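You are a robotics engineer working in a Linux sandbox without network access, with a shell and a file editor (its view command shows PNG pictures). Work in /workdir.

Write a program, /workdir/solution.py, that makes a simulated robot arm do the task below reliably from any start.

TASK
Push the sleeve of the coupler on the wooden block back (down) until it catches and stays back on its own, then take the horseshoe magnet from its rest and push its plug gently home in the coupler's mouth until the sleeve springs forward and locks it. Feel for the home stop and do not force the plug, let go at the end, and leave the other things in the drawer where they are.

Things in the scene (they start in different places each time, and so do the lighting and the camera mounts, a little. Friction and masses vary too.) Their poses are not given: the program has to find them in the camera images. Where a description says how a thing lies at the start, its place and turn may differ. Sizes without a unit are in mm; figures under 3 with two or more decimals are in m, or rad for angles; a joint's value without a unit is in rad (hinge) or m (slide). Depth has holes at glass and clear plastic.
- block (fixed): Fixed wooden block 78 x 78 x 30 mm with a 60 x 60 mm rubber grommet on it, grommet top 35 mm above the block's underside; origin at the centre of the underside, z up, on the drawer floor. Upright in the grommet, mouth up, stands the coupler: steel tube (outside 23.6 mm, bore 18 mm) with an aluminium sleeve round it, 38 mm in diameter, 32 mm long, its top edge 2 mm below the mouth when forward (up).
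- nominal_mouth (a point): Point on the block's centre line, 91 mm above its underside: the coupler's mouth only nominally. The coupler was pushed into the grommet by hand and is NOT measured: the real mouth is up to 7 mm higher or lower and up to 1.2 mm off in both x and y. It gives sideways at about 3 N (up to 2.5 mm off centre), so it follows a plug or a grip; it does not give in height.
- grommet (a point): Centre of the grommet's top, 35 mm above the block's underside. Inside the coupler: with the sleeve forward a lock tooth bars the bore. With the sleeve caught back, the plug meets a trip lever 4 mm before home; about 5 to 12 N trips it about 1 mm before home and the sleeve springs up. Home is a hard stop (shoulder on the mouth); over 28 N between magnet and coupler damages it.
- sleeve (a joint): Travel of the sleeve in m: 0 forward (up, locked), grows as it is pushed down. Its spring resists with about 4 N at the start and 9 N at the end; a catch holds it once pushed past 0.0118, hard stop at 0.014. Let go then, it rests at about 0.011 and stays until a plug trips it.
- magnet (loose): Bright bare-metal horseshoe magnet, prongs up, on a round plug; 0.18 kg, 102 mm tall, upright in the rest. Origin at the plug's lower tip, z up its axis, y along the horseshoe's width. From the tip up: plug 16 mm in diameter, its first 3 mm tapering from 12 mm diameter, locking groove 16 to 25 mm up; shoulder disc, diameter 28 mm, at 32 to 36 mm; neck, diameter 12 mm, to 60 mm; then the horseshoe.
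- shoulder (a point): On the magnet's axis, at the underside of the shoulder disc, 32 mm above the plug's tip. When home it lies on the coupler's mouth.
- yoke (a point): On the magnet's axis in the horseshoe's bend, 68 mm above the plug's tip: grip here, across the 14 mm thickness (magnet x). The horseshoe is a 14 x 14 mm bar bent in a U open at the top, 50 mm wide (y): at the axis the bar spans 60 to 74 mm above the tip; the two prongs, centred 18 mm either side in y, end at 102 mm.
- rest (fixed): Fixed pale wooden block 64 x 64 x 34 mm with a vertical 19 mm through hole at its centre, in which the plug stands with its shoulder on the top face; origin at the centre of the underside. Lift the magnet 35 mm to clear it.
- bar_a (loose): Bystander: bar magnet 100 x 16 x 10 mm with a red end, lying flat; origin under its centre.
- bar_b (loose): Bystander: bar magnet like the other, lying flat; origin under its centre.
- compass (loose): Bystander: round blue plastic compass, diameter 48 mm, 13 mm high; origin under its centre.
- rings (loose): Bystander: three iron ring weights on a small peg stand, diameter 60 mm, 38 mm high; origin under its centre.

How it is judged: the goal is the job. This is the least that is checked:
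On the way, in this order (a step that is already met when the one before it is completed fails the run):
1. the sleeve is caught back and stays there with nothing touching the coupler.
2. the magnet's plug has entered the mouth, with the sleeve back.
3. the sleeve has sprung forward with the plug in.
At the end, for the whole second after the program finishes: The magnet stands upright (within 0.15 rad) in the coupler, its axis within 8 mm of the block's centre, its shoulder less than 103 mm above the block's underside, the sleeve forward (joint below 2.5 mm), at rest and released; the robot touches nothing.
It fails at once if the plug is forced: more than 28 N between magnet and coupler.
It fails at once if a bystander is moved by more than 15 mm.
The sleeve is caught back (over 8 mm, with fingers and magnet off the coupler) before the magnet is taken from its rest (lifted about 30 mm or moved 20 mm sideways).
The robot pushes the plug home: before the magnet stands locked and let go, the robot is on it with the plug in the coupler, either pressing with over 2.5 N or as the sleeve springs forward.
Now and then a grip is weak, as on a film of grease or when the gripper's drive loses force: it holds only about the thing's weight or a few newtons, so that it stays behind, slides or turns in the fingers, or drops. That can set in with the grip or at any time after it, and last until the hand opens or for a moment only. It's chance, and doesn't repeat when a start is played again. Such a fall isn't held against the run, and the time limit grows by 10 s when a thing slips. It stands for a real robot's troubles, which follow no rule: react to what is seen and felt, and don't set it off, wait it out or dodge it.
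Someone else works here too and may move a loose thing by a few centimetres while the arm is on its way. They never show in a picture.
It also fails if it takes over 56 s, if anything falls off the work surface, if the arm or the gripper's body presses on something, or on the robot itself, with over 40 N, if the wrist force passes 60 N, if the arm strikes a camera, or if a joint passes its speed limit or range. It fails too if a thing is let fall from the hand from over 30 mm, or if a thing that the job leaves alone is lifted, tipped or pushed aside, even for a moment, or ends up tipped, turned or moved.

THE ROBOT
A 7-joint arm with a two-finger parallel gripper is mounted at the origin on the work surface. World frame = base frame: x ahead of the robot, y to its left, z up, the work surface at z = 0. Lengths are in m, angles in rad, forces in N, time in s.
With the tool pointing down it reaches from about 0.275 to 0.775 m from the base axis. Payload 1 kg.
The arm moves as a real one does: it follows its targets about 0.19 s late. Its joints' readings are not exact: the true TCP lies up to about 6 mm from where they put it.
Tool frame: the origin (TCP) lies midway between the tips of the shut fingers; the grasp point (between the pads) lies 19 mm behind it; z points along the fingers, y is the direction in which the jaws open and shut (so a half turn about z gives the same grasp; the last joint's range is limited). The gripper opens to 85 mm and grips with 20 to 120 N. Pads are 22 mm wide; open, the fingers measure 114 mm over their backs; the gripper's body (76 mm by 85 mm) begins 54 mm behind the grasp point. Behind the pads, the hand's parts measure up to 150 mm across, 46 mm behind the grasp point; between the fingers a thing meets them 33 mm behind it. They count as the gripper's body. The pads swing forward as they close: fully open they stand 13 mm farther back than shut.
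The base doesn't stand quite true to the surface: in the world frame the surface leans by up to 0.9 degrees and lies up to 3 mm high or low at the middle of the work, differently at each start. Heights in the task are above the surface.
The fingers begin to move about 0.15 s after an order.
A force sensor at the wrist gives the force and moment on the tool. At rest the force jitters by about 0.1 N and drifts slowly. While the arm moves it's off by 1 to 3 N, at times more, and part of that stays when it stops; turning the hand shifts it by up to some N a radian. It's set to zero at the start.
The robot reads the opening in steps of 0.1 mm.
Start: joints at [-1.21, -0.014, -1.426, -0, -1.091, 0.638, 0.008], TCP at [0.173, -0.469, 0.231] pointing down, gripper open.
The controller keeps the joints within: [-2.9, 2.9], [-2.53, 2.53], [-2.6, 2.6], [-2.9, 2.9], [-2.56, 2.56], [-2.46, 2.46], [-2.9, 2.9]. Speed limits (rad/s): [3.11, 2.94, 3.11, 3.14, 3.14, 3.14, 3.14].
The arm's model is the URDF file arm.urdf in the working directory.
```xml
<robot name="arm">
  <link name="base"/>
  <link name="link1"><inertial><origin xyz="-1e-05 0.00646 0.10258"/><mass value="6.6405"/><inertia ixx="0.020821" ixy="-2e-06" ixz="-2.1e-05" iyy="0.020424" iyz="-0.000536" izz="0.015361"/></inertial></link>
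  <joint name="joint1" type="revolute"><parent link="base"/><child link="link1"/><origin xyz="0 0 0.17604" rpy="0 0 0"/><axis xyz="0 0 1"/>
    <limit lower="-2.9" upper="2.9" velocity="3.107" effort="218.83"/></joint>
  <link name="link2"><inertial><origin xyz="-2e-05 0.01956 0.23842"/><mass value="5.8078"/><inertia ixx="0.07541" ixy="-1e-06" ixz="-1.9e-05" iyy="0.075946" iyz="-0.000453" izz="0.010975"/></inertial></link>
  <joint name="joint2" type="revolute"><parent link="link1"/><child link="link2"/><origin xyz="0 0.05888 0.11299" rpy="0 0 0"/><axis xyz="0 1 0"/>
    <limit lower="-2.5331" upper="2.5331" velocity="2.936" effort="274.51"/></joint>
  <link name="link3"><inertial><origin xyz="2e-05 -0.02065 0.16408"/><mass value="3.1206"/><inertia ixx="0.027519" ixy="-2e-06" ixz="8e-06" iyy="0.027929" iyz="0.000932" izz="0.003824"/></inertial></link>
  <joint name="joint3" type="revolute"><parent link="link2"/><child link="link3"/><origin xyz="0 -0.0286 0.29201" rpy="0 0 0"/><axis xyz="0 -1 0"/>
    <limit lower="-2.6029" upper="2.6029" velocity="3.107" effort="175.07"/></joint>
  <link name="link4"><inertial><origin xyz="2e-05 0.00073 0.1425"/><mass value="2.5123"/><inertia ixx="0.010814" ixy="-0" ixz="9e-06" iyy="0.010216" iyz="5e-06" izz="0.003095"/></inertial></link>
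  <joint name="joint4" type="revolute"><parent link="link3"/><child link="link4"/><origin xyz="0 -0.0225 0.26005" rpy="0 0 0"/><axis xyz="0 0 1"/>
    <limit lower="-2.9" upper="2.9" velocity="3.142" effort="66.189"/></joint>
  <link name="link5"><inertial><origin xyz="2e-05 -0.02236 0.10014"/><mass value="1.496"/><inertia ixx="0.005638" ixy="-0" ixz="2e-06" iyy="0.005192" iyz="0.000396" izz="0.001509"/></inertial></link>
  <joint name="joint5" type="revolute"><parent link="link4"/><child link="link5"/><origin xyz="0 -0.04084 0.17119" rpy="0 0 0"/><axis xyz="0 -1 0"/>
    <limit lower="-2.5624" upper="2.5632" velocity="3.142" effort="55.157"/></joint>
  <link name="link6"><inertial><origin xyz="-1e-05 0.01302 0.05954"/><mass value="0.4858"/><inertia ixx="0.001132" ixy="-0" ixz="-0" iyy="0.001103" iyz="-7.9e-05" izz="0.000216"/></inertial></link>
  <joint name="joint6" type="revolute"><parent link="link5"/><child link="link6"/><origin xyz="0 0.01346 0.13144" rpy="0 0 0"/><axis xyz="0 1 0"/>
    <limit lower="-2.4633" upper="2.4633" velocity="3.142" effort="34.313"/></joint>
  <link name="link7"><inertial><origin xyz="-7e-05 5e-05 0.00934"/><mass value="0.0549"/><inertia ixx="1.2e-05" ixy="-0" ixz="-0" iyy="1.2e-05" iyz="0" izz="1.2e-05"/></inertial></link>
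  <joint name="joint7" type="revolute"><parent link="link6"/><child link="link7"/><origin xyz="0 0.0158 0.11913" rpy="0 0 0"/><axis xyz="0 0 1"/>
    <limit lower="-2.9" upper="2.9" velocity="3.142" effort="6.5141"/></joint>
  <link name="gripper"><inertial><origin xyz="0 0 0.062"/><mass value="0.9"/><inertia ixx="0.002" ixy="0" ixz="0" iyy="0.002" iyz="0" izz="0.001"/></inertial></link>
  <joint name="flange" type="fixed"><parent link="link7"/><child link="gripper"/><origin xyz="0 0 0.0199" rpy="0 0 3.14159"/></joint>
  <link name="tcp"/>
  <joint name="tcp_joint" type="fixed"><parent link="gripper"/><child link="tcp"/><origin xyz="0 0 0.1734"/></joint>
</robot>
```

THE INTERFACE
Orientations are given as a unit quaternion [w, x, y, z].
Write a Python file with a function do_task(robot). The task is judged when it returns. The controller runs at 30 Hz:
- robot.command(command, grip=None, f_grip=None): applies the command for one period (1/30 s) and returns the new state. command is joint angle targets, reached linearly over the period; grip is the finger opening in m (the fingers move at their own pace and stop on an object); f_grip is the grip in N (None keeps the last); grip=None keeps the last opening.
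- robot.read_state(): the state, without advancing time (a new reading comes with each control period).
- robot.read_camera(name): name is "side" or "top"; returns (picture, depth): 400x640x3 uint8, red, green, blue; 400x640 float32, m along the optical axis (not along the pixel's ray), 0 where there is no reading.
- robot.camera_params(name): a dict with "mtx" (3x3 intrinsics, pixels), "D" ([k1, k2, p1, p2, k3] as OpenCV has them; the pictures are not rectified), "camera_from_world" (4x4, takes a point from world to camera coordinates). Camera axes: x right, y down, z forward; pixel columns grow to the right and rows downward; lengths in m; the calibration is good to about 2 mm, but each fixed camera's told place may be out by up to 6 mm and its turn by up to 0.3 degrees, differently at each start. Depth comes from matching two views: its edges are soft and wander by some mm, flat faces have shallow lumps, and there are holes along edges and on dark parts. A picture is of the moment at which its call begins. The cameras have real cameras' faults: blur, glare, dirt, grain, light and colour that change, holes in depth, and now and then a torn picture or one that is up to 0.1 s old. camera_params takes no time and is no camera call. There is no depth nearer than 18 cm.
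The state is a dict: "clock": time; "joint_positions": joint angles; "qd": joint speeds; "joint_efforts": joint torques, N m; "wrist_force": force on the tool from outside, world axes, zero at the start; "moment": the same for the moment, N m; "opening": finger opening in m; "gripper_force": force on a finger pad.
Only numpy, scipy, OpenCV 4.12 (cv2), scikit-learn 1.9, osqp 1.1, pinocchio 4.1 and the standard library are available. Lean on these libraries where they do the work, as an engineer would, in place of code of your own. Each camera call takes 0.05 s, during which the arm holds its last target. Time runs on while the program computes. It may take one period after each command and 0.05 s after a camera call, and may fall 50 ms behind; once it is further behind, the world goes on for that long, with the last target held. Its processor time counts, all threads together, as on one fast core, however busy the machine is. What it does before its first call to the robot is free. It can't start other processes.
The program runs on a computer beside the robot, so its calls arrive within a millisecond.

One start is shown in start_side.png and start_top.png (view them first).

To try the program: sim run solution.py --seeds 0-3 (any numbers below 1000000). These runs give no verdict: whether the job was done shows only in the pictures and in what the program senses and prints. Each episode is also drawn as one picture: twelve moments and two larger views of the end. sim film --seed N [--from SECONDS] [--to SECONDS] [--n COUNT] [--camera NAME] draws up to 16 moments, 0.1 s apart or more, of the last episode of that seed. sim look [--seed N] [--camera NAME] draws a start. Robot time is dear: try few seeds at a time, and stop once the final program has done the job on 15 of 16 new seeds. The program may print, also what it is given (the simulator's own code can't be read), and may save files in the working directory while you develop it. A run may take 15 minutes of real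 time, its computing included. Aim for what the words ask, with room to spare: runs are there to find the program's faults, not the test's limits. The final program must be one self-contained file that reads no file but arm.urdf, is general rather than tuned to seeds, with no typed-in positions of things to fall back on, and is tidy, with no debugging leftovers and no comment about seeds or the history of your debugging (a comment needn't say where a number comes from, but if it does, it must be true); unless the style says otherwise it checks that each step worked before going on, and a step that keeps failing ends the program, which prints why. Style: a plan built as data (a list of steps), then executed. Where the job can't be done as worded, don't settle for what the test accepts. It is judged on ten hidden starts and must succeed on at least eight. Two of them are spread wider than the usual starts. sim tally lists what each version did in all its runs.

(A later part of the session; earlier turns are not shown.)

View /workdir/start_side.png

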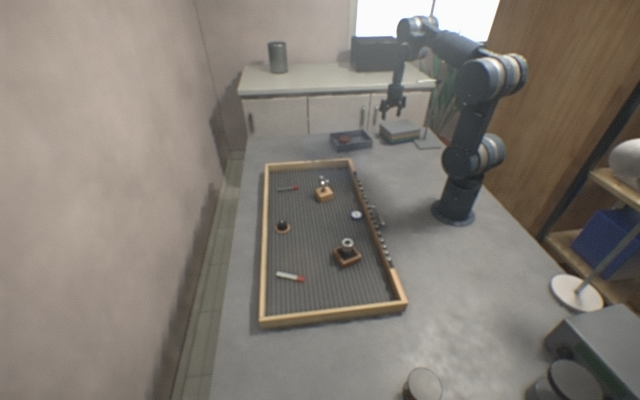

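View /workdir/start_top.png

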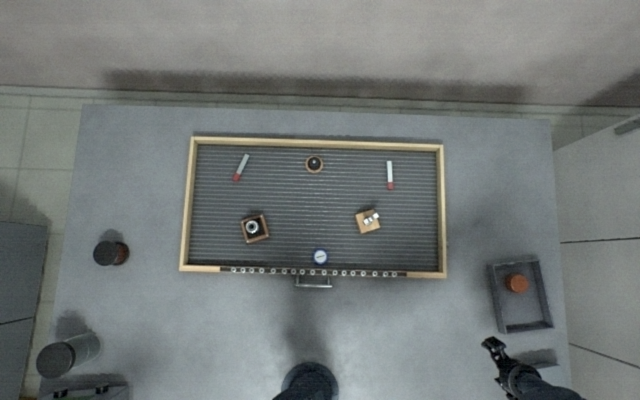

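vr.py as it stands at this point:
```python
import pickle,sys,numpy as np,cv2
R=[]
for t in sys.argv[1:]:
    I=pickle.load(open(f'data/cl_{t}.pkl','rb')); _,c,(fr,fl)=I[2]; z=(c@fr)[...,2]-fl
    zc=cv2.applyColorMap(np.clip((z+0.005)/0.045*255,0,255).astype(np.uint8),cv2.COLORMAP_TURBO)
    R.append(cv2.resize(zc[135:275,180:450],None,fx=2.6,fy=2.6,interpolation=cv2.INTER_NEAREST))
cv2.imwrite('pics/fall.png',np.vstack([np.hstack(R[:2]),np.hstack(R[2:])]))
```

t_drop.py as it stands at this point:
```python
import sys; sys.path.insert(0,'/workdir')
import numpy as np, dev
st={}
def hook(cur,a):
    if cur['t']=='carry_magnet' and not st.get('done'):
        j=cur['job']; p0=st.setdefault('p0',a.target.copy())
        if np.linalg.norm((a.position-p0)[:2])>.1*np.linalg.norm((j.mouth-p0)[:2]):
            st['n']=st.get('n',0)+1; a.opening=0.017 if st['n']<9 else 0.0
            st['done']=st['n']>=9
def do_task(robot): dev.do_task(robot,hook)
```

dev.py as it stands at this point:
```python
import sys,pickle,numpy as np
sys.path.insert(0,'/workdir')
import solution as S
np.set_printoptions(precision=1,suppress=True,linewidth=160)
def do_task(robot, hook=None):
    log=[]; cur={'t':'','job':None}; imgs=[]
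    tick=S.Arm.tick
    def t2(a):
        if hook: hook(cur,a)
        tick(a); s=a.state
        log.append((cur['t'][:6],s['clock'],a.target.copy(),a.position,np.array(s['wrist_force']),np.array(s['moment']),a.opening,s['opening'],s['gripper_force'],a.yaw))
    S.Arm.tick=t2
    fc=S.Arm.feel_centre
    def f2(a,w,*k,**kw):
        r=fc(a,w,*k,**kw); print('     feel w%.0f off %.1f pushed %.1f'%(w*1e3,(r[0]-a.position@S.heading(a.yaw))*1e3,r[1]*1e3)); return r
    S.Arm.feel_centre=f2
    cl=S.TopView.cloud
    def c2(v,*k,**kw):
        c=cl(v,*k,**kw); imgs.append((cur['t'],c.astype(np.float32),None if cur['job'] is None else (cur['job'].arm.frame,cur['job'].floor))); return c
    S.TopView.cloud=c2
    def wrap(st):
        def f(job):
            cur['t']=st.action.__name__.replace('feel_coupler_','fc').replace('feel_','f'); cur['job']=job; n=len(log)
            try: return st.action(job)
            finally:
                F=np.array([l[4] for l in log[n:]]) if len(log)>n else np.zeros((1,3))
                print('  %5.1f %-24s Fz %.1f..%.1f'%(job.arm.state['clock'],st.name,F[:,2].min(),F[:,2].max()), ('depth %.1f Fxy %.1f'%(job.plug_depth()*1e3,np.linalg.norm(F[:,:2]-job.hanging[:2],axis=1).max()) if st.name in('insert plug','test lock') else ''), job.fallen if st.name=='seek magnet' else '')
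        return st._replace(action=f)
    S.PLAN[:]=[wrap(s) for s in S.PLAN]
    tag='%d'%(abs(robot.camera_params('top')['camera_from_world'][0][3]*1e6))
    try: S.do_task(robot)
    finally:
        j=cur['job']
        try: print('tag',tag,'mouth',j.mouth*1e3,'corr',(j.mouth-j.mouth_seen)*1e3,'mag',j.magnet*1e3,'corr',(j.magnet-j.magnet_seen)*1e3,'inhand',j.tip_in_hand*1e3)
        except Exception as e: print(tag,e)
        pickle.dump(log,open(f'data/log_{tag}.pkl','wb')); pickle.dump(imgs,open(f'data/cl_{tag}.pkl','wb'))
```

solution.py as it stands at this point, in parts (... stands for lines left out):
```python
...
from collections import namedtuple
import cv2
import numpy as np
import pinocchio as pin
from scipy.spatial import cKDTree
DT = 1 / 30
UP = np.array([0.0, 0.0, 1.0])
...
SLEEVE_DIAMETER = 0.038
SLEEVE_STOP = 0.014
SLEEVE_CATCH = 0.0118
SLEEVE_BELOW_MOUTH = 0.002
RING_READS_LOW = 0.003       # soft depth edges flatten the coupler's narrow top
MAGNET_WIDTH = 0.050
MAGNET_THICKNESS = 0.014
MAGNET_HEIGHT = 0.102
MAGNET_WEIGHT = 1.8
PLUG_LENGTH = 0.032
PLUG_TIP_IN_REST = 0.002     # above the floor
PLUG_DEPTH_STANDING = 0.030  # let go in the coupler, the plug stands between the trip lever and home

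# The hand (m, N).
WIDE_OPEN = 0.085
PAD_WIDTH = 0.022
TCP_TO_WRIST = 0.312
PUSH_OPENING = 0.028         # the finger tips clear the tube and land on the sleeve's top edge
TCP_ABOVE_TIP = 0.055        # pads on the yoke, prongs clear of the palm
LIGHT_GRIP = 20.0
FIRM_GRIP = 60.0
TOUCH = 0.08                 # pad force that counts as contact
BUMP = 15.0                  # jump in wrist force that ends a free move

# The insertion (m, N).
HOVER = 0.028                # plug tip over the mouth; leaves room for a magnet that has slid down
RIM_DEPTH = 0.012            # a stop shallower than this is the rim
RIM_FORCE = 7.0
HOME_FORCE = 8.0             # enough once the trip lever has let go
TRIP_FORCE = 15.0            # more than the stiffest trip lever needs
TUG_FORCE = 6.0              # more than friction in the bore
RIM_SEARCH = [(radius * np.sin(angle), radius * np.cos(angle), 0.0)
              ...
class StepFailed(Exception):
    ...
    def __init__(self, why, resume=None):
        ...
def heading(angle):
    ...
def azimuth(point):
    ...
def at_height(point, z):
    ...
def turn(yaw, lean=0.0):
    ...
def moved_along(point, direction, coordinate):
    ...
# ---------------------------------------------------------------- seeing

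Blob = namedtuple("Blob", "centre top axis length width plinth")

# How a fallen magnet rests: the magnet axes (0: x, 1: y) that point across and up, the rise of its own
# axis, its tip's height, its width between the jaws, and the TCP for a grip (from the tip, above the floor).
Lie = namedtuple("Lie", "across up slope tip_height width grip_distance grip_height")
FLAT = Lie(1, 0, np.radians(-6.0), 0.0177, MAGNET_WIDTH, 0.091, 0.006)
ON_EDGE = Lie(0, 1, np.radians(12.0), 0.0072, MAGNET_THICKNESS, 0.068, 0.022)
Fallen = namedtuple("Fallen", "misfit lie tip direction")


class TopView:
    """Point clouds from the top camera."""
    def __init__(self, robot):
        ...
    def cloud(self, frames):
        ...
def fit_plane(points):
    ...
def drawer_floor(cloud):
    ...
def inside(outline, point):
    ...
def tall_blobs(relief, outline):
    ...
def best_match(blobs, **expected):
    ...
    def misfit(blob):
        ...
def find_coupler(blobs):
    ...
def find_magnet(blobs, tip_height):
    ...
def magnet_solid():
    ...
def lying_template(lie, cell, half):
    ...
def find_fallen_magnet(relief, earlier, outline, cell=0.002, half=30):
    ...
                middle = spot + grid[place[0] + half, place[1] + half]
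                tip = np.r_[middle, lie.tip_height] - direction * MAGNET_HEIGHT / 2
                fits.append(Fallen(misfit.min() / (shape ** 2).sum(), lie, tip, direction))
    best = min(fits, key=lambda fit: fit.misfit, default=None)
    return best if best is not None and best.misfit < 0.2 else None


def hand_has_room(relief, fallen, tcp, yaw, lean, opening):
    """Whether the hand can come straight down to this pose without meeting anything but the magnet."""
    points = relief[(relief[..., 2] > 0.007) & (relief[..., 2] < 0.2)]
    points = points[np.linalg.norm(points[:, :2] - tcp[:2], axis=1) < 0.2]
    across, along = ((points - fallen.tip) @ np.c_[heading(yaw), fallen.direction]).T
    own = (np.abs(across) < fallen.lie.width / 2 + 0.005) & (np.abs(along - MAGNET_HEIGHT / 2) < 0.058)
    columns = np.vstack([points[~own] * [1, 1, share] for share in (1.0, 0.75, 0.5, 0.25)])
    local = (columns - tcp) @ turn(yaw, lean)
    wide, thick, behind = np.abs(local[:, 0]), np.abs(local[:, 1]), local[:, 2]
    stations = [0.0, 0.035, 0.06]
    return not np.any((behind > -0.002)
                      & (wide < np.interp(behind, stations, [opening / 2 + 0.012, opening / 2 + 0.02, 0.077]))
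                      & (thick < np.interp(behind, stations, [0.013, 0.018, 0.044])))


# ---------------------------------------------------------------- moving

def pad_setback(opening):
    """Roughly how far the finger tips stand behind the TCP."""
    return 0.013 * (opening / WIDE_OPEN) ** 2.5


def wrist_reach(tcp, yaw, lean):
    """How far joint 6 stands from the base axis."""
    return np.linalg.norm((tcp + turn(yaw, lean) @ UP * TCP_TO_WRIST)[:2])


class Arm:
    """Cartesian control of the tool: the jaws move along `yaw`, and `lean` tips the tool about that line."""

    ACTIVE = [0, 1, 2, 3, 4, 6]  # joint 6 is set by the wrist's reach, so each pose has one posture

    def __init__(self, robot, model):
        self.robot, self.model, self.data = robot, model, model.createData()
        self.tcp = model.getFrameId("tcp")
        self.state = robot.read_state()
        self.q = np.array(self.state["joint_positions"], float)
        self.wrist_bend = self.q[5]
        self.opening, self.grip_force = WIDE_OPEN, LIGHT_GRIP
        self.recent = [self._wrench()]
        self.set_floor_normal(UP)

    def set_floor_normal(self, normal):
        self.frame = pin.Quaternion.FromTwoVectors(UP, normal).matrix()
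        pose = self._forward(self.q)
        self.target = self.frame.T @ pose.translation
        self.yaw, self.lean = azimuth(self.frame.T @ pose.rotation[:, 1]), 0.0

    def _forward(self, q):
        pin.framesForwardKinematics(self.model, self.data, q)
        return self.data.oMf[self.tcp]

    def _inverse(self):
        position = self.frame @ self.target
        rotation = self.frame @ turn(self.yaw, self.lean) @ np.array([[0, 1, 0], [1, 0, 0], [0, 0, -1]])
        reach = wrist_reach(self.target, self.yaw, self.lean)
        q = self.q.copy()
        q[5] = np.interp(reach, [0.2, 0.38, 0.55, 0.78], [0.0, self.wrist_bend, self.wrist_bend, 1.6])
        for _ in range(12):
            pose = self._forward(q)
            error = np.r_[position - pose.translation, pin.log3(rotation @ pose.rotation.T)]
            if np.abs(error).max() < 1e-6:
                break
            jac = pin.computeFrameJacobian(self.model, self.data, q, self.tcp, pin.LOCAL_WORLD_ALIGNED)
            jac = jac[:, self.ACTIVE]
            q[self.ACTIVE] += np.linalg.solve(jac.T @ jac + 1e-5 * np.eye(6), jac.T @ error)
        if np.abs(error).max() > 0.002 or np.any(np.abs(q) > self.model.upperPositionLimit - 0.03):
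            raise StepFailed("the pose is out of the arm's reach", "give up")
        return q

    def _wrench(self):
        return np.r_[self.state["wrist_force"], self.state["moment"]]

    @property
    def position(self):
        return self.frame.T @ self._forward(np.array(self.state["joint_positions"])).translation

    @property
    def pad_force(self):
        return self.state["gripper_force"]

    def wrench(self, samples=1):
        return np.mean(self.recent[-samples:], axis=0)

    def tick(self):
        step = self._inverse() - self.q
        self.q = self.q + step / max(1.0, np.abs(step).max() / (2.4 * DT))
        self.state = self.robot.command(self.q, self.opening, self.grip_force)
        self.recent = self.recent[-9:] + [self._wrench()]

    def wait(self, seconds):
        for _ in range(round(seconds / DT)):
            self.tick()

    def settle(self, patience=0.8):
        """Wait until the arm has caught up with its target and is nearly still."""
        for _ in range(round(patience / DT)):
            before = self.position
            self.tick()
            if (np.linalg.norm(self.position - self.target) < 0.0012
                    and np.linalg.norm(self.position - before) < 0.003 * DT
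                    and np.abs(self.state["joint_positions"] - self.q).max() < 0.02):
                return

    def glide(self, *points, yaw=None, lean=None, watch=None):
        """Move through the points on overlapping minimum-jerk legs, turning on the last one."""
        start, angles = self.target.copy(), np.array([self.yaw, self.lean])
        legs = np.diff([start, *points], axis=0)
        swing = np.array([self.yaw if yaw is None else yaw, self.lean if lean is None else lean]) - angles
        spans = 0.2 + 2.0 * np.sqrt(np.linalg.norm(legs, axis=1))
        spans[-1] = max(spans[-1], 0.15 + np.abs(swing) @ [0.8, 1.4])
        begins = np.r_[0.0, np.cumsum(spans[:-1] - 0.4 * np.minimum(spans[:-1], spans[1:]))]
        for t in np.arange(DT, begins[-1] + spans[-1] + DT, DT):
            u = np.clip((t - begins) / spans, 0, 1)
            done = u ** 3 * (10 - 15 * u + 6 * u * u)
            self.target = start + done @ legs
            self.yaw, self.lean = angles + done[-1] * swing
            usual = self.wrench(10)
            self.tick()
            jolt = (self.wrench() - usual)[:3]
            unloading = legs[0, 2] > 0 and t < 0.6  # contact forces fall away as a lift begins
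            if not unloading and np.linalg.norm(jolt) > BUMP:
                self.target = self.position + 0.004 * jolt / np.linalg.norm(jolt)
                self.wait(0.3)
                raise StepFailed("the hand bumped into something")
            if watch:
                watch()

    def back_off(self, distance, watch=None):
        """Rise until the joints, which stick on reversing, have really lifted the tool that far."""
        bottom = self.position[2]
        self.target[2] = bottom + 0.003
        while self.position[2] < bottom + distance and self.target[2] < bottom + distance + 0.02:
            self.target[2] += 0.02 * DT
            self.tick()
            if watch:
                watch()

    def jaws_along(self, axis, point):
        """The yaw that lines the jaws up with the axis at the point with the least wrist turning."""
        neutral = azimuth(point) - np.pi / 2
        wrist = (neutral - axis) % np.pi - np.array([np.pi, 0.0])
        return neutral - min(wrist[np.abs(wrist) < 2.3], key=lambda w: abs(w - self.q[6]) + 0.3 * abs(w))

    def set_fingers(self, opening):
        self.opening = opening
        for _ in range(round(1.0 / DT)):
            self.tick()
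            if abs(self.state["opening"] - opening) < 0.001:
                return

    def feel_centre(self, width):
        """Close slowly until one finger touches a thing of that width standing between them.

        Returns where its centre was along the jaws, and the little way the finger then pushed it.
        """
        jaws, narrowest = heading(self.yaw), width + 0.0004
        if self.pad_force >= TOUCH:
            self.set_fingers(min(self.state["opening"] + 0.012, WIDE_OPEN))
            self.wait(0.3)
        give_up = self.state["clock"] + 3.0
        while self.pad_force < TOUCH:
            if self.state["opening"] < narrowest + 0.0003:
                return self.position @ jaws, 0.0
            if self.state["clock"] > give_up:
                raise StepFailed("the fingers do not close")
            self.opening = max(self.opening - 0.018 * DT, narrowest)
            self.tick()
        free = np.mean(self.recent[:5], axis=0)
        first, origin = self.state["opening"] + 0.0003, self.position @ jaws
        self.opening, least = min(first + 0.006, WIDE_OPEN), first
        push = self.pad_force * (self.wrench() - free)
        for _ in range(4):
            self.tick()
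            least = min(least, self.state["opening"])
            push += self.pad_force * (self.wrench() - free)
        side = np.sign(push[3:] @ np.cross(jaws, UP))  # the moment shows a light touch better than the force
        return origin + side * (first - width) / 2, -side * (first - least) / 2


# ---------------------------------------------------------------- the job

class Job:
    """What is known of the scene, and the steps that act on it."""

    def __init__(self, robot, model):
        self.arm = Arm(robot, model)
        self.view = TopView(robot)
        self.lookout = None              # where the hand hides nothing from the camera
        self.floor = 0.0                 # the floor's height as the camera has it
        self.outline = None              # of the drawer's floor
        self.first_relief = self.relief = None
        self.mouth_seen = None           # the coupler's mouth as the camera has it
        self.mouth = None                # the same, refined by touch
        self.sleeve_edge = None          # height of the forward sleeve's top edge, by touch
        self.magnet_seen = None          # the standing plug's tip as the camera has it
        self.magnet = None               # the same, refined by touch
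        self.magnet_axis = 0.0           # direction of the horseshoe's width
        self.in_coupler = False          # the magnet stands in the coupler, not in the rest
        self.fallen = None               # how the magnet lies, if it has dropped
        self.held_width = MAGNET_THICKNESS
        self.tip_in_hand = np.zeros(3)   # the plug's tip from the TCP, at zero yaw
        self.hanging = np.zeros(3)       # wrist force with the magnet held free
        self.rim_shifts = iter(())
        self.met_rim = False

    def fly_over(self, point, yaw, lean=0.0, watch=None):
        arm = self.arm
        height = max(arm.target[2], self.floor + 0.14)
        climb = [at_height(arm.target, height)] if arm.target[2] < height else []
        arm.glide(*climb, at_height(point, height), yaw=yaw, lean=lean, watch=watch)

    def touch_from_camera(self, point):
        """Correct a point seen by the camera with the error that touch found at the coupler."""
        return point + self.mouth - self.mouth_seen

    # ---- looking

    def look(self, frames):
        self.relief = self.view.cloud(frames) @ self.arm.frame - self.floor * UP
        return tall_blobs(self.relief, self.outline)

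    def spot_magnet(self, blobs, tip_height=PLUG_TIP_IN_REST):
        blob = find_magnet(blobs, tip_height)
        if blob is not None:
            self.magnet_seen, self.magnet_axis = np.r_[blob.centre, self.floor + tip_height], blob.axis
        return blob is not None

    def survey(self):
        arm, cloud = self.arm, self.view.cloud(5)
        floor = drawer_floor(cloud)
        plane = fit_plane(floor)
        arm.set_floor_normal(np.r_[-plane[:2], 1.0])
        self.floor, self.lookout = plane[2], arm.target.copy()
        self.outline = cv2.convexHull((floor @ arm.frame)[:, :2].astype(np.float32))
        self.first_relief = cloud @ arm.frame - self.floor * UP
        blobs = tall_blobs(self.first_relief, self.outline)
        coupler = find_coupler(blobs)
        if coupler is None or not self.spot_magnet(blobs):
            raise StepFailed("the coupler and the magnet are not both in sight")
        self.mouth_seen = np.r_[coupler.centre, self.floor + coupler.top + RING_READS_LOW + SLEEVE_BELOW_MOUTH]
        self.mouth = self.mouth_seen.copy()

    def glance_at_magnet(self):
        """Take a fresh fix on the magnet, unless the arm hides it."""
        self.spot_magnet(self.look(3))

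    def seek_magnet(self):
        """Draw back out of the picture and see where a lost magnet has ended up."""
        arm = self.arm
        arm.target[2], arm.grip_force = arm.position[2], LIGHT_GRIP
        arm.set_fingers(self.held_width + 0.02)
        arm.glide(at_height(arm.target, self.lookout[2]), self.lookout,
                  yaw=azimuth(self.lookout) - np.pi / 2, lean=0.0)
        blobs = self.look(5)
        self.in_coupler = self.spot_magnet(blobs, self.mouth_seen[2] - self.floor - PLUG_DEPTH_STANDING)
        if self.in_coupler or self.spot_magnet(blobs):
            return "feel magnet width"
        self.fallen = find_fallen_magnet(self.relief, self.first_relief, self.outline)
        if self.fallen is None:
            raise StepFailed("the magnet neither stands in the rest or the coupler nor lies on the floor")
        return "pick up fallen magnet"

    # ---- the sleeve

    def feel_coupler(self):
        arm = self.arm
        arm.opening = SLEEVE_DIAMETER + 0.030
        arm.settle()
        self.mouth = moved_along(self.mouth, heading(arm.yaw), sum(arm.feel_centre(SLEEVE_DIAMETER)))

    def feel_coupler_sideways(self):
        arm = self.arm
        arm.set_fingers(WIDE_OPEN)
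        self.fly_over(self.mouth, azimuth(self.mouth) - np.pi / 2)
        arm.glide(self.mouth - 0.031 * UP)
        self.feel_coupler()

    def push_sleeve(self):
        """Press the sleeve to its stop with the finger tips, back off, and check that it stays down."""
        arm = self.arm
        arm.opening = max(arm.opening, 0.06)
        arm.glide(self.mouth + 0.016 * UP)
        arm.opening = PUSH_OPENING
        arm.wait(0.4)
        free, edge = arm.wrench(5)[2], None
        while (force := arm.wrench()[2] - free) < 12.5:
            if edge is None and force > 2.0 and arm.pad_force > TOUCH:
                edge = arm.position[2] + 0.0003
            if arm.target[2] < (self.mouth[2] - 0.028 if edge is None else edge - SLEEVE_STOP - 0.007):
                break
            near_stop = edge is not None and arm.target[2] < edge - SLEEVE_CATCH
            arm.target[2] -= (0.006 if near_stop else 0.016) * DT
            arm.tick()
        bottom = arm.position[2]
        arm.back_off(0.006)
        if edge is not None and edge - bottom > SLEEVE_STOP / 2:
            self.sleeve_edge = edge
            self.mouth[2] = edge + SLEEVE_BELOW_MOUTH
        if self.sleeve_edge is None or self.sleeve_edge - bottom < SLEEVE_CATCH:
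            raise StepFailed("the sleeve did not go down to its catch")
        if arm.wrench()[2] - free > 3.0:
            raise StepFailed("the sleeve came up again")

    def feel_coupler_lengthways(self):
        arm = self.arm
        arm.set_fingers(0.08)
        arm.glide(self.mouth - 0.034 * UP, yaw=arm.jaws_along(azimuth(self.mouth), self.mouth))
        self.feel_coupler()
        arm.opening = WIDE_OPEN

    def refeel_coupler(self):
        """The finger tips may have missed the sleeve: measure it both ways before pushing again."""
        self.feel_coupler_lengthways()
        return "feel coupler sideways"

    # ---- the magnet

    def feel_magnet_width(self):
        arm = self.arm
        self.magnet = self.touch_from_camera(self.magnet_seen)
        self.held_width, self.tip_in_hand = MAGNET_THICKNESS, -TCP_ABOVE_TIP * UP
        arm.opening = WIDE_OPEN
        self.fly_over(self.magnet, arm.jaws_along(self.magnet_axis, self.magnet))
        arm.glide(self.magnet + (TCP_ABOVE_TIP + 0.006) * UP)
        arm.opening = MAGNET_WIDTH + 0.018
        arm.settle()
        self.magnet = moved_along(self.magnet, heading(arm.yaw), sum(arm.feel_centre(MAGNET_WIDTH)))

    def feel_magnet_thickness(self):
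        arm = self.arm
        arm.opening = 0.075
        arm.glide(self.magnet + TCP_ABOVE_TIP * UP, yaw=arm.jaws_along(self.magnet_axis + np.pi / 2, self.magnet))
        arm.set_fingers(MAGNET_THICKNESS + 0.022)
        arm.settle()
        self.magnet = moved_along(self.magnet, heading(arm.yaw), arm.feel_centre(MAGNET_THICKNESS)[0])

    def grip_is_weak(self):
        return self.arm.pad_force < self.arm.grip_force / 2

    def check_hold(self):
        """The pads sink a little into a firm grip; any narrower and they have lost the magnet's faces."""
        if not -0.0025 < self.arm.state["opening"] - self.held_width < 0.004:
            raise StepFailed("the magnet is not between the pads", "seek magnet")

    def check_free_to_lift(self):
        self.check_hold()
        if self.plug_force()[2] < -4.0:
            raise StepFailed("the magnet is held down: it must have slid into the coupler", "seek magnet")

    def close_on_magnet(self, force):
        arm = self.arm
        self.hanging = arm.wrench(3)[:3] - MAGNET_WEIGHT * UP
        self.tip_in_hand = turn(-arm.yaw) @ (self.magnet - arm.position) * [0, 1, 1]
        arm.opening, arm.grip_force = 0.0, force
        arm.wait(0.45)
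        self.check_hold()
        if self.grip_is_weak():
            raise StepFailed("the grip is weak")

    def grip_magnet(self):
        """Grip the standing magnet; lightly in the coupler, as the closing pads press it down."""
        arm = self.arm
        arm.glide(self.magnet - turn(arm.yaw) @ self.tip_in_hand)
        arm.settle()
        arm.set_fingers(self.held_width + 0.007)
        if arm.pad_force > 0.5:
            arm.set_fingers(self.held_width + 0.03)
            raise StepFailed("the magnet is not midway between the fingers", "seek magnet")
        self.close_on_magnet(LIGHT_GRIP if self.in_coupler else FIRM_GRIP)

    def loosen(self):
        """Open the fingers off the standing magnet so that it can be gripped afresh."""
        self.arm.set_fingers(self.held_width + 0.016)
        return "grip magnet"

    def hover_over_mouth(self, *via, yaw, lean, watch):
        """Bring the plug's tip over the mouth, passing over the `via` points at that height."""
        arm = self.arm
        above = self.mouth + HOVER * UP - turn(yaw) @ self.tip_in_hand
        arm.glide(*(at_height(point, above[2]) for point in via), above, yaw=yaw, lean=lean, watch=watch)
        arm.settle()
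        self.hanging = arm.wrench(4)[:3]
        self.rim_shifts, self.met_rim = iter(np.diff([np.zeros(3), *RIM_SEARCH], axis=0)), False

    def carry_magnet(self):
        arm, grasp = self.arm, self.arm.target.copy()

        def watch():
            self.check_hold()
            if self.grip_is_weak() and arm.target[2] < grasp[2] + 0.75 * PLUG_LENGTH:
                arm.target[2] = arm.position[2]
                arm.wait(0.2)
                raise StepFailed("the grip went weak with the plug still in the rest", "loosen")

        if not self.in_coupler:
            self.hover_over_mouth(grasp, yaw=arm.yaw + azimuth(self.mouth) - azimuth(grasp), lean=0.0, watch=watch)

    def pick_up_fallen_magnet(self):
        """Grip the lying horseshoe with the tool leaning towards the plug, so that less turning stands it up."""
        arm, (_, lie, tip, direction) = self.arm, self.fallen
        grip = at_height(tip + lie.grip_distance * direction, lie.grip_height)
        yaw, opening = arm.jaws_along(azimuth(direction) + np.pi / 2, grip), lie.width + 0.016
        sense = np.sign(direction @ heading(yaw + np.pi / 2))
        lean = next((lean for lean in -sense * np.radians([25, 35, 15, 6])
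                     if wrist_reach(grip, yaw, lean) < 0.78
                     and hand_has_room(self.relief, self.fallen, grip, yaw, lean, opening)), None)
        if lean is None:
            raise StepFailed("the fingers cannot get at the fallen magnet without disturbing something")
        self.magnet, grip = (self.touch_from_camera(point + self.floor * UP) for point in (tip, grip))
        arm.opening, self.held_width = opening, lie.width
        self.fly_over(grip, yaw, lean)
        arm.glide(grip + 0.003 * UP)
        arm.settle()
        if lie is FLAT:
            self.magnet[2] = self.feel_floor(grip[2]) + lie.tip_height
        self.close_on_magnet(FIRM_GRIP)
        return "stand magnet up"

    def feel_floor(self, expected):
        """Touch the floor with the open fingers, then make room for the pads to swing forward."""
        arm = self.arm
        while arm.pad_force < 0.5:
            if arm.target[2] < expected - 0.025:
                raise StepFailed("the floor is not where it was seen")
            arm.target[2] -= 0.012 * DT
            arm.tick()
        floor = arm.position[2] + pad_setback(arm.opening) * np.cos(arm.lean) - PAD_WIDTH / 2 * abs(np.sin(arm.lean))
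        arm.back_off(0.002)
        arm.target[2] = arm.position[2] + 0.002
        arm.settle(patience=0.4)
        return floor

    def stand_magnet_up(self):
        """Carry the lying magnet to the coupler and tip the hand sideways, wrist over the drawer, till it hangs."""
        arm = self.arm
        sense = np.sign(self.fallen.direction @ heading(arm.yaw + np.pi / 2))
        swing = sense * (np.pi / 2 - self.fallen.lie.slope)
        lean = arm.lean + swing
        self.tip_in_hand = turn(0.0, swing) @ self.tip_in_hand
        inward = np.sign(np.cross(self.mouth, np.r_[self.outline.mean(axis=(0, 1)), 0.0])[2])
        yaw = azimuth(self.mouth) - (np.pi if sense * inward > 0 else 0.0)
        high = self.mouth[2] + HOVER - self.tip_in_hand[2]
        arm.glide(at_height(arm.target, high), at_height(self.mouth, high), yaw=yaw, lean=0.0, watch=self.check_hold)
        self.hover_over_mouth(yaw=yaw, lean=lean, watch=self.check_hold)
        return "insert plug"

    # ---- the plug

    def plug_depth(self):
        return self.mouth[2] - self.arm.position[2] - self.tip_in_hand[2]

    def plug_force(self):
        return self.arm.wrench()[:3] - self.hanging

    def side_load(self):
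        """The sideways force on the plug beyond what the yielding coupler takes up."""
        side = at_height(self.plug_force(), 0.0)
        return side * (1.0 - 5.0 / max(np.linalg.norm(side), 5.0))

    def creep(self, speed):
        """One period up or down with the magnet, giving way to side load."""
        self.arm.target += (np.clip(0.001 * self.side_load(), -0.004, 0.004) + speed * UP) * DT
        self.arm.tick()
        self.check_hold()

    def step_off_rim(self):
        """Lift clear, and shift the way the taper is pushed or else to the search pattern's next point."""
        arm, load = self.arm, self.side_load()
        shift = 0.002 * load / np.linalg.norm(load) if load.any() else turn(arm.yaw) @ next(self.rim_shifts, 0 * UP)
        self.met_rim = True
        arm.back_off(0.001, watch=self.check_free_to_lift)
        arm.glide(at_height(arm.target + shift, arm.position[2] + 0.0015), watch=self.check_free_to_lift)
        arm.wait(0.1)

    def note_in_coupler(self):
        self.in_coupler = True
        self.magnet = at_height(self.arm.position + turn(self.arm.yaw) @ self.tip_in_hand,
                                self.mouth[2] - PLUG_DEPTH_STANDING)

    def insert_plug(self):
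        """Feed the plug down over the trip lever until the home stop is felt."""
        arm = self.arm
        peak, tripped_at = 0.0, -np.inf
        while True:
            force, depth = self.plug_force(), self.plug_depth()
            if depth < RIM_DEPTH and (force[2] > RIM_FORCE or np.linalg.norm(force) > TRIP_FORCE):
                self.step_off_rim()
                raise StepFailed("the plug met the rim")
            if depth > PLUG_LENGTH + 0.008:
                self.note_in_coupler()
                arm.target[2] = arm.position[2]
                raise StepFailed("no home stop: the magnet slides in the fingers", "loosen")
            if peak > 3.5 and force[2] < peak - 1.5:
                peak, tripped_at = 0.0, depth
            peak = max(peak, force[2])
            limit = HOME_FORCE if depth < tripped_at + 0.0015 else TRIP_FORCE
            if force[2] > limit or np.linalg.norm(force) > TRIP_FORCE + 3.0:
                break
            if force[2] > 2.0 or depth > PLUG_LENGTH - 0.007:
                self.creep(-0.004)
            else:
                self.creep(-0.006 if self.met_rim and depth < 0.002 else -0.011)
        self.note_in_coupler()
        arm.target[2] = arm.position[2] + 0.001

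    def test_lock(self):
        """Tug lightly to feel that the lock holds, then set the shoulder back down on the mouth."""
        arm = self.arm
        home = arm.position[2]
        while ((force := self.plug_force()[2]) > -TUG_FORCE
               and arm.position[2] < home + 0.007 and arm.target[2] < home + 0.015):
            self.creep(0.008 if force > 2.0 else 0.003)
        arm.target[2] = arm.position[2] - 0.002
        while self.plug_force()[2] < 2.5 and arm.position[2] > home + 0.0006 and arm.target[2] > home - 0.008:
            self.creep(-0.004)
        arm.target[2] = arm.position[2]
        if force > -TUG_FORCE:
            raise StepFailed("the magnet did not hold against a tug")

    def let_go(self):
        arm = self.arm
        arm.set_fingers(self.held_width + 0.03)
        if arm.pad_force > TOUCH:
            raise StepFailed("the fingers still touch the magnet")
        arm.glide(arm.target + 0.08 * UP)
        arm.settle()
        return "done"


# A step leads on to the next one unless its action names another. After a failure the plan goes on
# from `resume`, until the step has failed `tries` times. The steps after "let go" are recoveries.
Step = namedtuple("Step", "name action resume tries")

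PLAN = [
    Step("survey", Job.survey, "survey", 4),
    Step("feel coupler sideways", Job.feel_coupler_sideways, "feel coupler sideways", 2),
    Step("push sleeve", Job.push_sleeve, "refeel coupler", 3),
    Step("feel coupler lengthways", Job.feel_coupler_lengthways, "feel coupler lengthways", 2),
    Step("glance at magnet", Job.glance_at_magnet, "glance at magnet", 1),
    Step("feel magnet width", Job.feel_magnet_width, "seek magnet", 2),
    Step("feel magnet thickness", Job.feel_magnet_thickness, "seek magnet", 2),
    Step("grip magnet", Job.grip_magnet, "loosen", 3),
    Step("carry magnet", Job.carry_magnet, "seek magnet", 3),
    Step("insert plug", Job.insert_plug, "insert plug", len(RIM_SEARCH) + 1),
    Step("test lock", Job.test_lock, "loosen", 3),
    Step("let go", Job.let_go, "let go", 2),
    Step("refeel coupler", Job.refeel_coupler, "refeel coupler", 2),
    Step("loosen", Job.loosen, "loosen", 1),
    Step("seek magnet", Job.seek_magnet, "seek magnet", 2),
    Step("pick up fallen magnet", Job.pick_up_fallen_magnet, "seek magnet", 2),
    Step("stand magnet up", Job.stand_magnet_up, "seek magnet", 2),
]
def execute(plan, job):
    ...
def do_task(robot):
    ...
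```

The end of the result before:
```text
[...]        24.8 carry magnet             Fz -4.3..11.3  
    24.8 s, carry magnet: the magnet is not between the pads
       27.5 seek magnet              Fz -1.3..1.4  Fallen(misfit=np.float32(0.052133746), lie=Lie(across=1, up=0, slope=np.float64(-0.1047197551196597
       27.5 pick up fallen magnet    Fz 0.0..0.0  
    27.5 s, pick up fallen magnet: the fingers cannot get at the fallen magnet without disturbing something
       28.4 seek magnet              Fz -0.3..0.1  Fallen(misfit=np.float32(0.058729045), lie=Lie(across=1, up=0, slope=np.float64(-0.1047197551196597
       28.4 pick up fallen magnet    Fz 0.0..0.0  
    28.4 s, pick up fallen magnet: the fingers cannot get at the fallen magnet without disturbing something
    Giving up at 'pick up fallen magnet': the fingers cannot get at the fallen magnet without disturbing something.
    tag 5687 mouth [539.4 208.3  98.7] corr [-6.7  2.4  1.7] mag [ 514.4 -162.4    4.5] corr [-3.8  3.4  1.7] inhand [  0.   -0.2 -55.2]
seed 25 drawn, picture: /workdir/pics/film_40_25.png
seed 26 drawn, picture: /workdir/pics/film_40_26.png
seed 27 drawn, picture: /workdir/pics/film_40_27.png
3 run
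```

```bash
cd /workdir; python3 vr.py 8445 5650 5687 7249; cat > off4.py <<'E'
import pickle,sys,numpy as np,cv2,solution as S
np.set_printoptions(precision=3,suppress=True,linewidth=160)
for t in '8445 5650 5687'.split():
    I=pickle.load(open(f'data/cl_{t}.pkl','rb')); fr,fl=I[2][2]; r0,r1=(I[k][1]@fr-fl*S.UP for k in(0,2))
    o=cv2.convexHull(S.drawer_floor(I[0][1].astype(float))[:,:2].astype(np.float32)); fa=S.find_fallen_magnet(r1,r0,o)
    grip=S.at_height(fa.tip+fa.lie.grip_distance*fa.direction,fa.lie.grip_height); yaw=S.azimuth(fa.direction)+np.pi/2
    sense=np.sign(fa.direction@S.heading(yaw+np.pi/2))
    print(t,grip,fa.direction,[S.hand_has_room(r1,fa,grip,yaw,l,fa.lie.width+.016) for l in -sense*np.radians([35,25,15,6,-10,-25,-40])])
E
python3 off4.py
```

View /workdir/pics/fall.png

```text
8445 [ 0.558 -0.26   0.006] [ 0.242 -0.97   0.   ] [False, False, False, False, False, False, True]
5650 [ 0.445 -0.096  0.006] [-0.375 -0.927  0.   ] [False, False, False, False, False, False, False]
5687 [0.571 0.135 0.006] [0.242 0.97  0.   ] [False, False, False, False, True, True, True]
```

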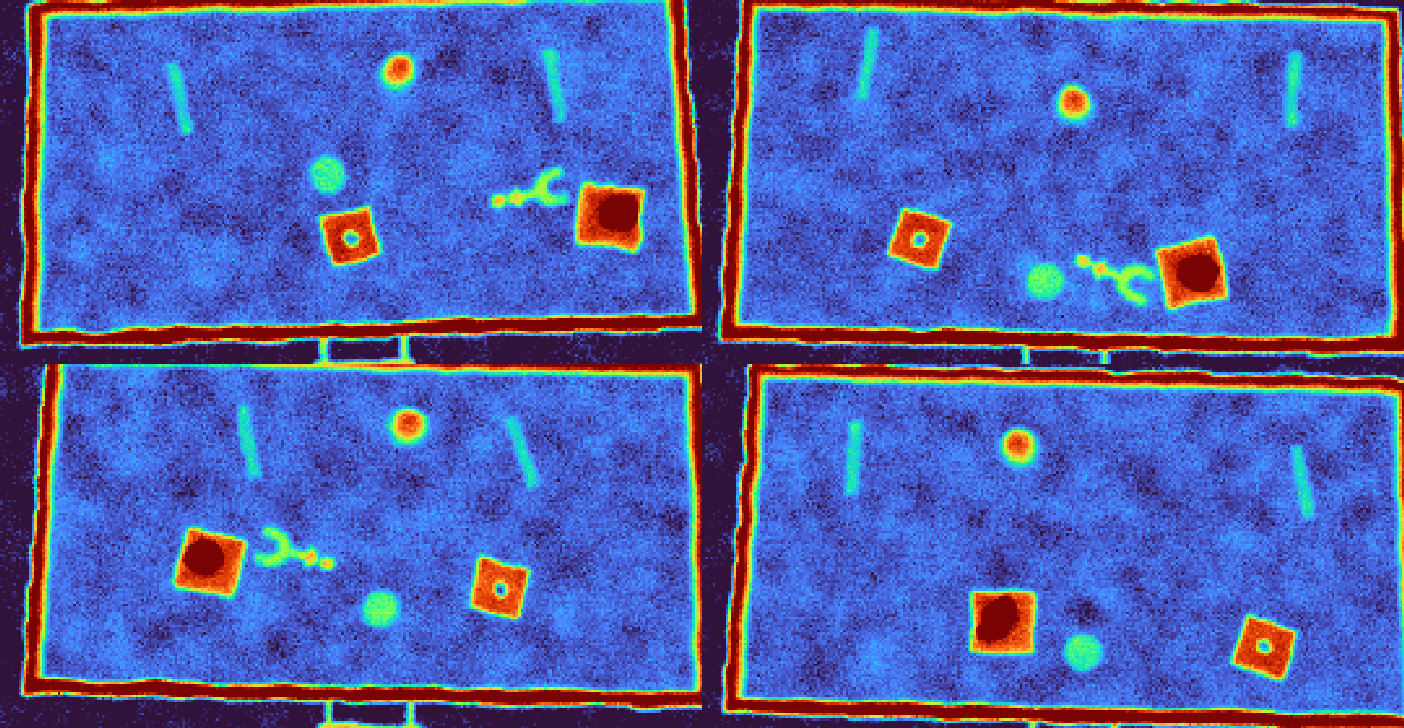

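```bash
cd /workdir; python3 - <<'E'
s=open('/workdir/solution.py').read()
def rep(a,b):
    global s
    assert s.count(a)==1,a
    s=s.replace(a,b)
a=s.index('def hand_has_room('); b=s.index('# ---------------------------------------------------------------- moving')
s=s[:a]+'''def under_magnet(points, fallen, margin):
    """Which points lie within the fallen magnet's footprint, widened by the margin."""
    across, along = ((points - fallen.tip) @ np.c_[np.cross(UP, fallen.direction), fallen.direction]).T
    half_width = np.where(along < 0.055, 0.014, fallen.lie.width / 2)
    return (np.abs(across) < half_width + margin) & (np.abs(along - MAGNET_HEIGHT / 2) < MAGNET_HEIGHT / 2 + margin)


def obstacles_around(relief, fallen):
    """Points filling everything but the magnet that rises from the floor near it."""
    tops = relief[(relief[..., 2] > 0.007) & (relief[..., 2] < 0.2)]
    tops = tops[(np.linalg.norm((tops - fallen.tip)[:, :2], axis=1) < 0.33) & ~under_magnet(tops, fallen, 0.006)]
    return np.vstack([tops * [1, 1, share] for share in (1.0, 0.75, 0.5, 0.25)])


def hand_has_room(obstacles, tcp, yaw, lean, opening):
    """Whether the hand's outline at this pose is free of obstacles."""
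    local = (obstacles - tcp) @ turn(yaw, lean)
    wide, thick, behind = np.abs(local[:, 0]), np.abs(local[:, 1]), local[:, 2]
    stations = [0.0, 0.035, 0.06]
    return not np.any((behind > -0.002)
                      & (wide < np.interp(behind, stations, [opening / 2 + 0.012, opening / 2 + 0.02, 0.077]))
                      & (thick < np.interp(behind, stations, [0.013, 0.018, 0.044])))


'''+s[b:]
a=s.index('    def pick_up_fallen_magnet('); b=s.index('    def feel_floor(')
s=s[:a]+'''    # ---- a fallen magnet

    def horseshoe_grip(self, fallen):
        """(TCP, yaw, lean) for the lying horseshoe, or None. Leaning towards the plug leaves less to turn later."""
        grip = at_height(fallen.tip + fallen.lie.grip_distance * fallen.direction, fallen.lie.grip_height)
        yaw = self.arm.jaws_along(azimuth(fallen.direction) + np.pi / 2, grip)
        for lean in -np.sign(fallen.direction @ heading(yaw + np.pi / 2)) * np.radians([25, 35, 15]):
            if (wrist_reach(grip, yaw, lean) < MAX_WRIST_REACH
                    and hand_has_room(self.obstacles, grip, yaw, lean, fallen.lie.width + PLAY)):
                return grip, yaw, lean
        return None

    def reach_down(self, grip, yaw, lean, width):
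        """Straddle the fallen magnet at a TCP given as the camera has it, with its height above the floor."""
        arm = self.arm
        self.magnet, grip = (self.touch_from_camera(point + self.floor * UP) for point in (self.fallen.tip, grip))
        arm.opening, self.held_width = width + PLAY, width
        self.fly_over(grip, yaw, lean)
        arm.glide(grip)
        arm.settle(patience=0.4)

    def move_fallen_magnet(self):
        """Take the magnet by its plug and lay it down at the nearest place with room for the proper grip."""
        arm, fallen = self.arm, self.fallen
        grip = at_height(fallen.tip + PLUG_LENGTH / 2 * fallen.direction, 0.007)
        yaw = arm.jaws_along(azimuth(fallen.direction) + np.pi / 2, grip)

        def will_do(shift):
            moved = fallen._replace(tip=fallen.tip + shift)
            return (inside(self.outline, moved.tip) and not under_magnet(self.obstacles, moved, 0.008).any()
                    and hand_has_room(self.obstacles, grip + shift, yaw, 0.0, PLUG_DIAMETER + PLAY)
                    and self.horseshoe_grip(moved) is not None)

        shifts = (far * heading(angle) for far in (0.04, 0.07, 0.1, 0.13) for angle in np.radians(range(0, 360, 30)))
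        shift = next(filter(will_do, shifts), None)
        if shift is None or not hand_has_room(self.obstacles, grip, yaw, 0.0, PLUG_DIAMETER + PLAY):
            raise StepFailed("the fingers cannot get at the fallen magnet without disturbing something")
        self.reach_down(grip, yaw, 0.0, PLUG_DIAMETER)
        self.close_on_magnet(FIRM_GRIP)
        start = arm.target.copy()
        arm.glide(start + 0.04 * UP, start + shift + 0.04 * UP, start + shift + 0.003 * UP, watch=self.check_hold)
        arm.wait(0.1)
        arm.set_fingers(PLUG_DIAMETER + PLAY)
        self.fallen = fallen._replace(tip=fallen.tip + shift)

    def pick_up_fallen_magnet(self):
        pose, lie = self.horseshoe_grip(self.fallen), self.fallen.lie
        if pose is None:
            return "move fallen magnet"
        self.reach_down(*pose, lie.width)
        if lie is FLAT:
            self.magnet[2] = self.feel_floor() + lie.tip_height
        self.close_on_magnet(FIRM_GRIP)

'''+s[b:]
rep('''    def feel_floor(self, expected):''','''    def feel_floor(self):''')
rep('''        arm = self.arm
        while arm.pad_force < 0.5:
            if arm.target[2] < expected - 0.025:''','''        arm, start = self.arm, self.arm.target[2]
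        while arm.pad_force < 0.5:
            if arm.target[2] < start - 0.025:''')
rep('MAGNET_WIDTH, 0.091, 0.006)','MAGNET_WIDTH, 0.091, 0.008)')
rep('''        return "pick up fallen magnet"
''','''        self.obstacles = obstacles_around(self.relief, self.fallen)
        return "pick up fallen magnet"
''')
rep('''        self.held_width = MAGNET_THICKNESS
''','''        self.obstacles = None            # what stands around it
        self.held_width = MAGNET_THICKNESS
''')
rep('''PLUG_LENGTH = 0.032
''','''PLUG_LENGTH = 0.032
PLUG_DIAMETER = 0.016
''')
rep('''TCP_TO_WRIST = 0.312
''','''TCP_TO_WRIST = 0.312
MAX_WRIST_REACH = 0.78
PLAY = 0.016                 # how much wider than a thing the fingers open to straddle it
''')
rep("self.arm.set_fingers(self.held_width + 0.016)","self.arm.set_fingers(self.held_width + PLAY)")
rep('''    Step("pick up fallen magnet",''','''    Step("move fallen magnet", Job.move_fallen_magnet, "seek magnet", 2),
    Step("pick up fallen magnet",''')
open('/workdir/solution.py','w').write(s)
E
sed -i "s/job.fallen if st.name=='seek magnet'/(job.fallen and job.fallen.lie is S.FLAT) if st.name=='seek magnet'/" dev.py
sim run t_drop.py --seeds 25-27 | grep -v "feel " | cut -c1-170
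```

```text
seed 25: ran (38.11 s, 0.47 s of it while the program computed)
  peaks (forces smoothed over 0.04 s; joint_speed as a share of its limit): {'wrist_N': 13.04, 'joint_speed': 0.61}
  printed:
        0.0 survey                   Fz 0.0..0.0  
        8.8 push sleeve              Fz -0.7..13.7  
       13.1 glance at magnet         Fz 0.0..0.0  
       22.3 grip magnet              Fz 0.0..12.4  
       23.8 carry magnet             Fz -4.2..11.8  
    23.8 s, carry magnet: the magnet is not between the pads
       26.0 seek magnet              Fz -1.2..1.6  True
       26.0 pick up fallen magnet    Fz 0.0..0.0  
       30.1 move fallen magnet       Fz -1.1..3.9  
    30.1 s, move fallen magnet: the magnet is not between the pads
       32.7 seek magnet              Fz -1.5..3.9  True
       32.7 pick up fallen magnet    Fz 0.0..0.0  
       36.8 move fallen magnet       Fz -1.0..3.6  
    36.8 s, move fallen magnet: the magnet is not between the pads
    Giving up at 'move fallen magnet': the magnet is not between the pads.
    tag 8445 mouth [ 515.1 -316.5  106.9] corr [1.9 3.4 4.2] mag [ 537.7 -167.5   29. ] corr [  43.  -181.5   19.9] inhand [  0.  -16.3   9.1]
seed 26: ran (40.68 s, 0.48 s of it while the program computed)
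  peaks (forces smoothed over 0.04 s; joint_speed as a share of its limit): {'wrist_N': 14.64, 'joint_speed': 0.61}
  printed:
        0.0 survey                   Fz 0.0..0.0  
        9.3 push sleeve              Fz -1.3..14.2  
       13.3 glance at magnet         Fz 0.0..0.0  
       22.9 grip magnet              Fz -0.9..5.4  
       24.4 carry magnet             Fz -4.5..1.3  
    24.4 s, carry magnet: the magnet is not between the pads
       27.2 seek magnet              Fz -1.7..1.2  True
       27.2 pick up fallen magnet    Fz 0.0..0.0  
       31.8 move fallen magnet       Fz -1.8..2.8  
    31.8 s, move fallen magnet: the magnet is not between the pads
       34.8 seek magnet              Fz -2.8..2.7  True
       34.8 pick up fallen magnet    Fz 0.0..0.0  
       39.4 move fallen magnet       Fz -1.7..2.9  
    39.4 s, move fallen magnet: the magnet is not between the pads
    Giving up at 'move fallen magnet': the magnet is not between the pads.
    tag 5650 mouth [ 465.5 -157.4   95.7] corr [3.4 1.  0.5] mag [465.6 -10.3  22.5] corr [ -33.7 -200.2   16.2] inhand [-0.  15.8  9.4]
seed 27: ran (40.42 s, 0.48 s of it while the program computed)
  peaks (forces smoothed over 0.04 s; joint_speed as a share of its limit): {'wrist_N': 14.14, 'joint_speed': 0.73}
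  printed:
        0.0 survey                   Fz 0.0..0.0  
        9.4 push sleeve              Fz -1.2..13.7  
       13.1 glance at magnet         Fz 0.0..0.0  
       22.0 grip magnet              Fz -1.7..5.5  
       23.6 carry magnet             Fz -4.5..1.1  
    23.6 s, carry magnet: the magnet is not between the pads
       26.3 seek magnet              Fz -0.7..1.9  True
       26.3 pick up fallen magnet    Fz 0.0..0.0  
       31.1 move fallen magnet       Fz -2.0..2.5  
    31.1 s, move fallen magnet: the magnet is not between the pads
       34.3 seek magnet              Fz -1.7..2.4  True
       34.3 pick up fallen magnet    Fz 0.0..0.0  
       39.1 move fallen magnet       Fz -1.5..2.7  
    39.1 s, move fallen magnet: the magnet is not between the pads
    Giving up at 'move fallen magnet': the magnet is not between the pads.
    tag 5687 mouth [539.4 208.3  98.7] corr [-6.7  2.4  1.7] mag [555.1  57.2  20.2] corr [ 36.9 223.   17.4] inhand [ -0.  -16.4   9.2]
seed 25 drawn, picture: /workdir/pics/film_43_25.png
seed 26 drawn, picture: /workdir/pics/film_43_26.png
seed 27 drawn, picture: /workdir/pics/film_43_27.png
3 run
```

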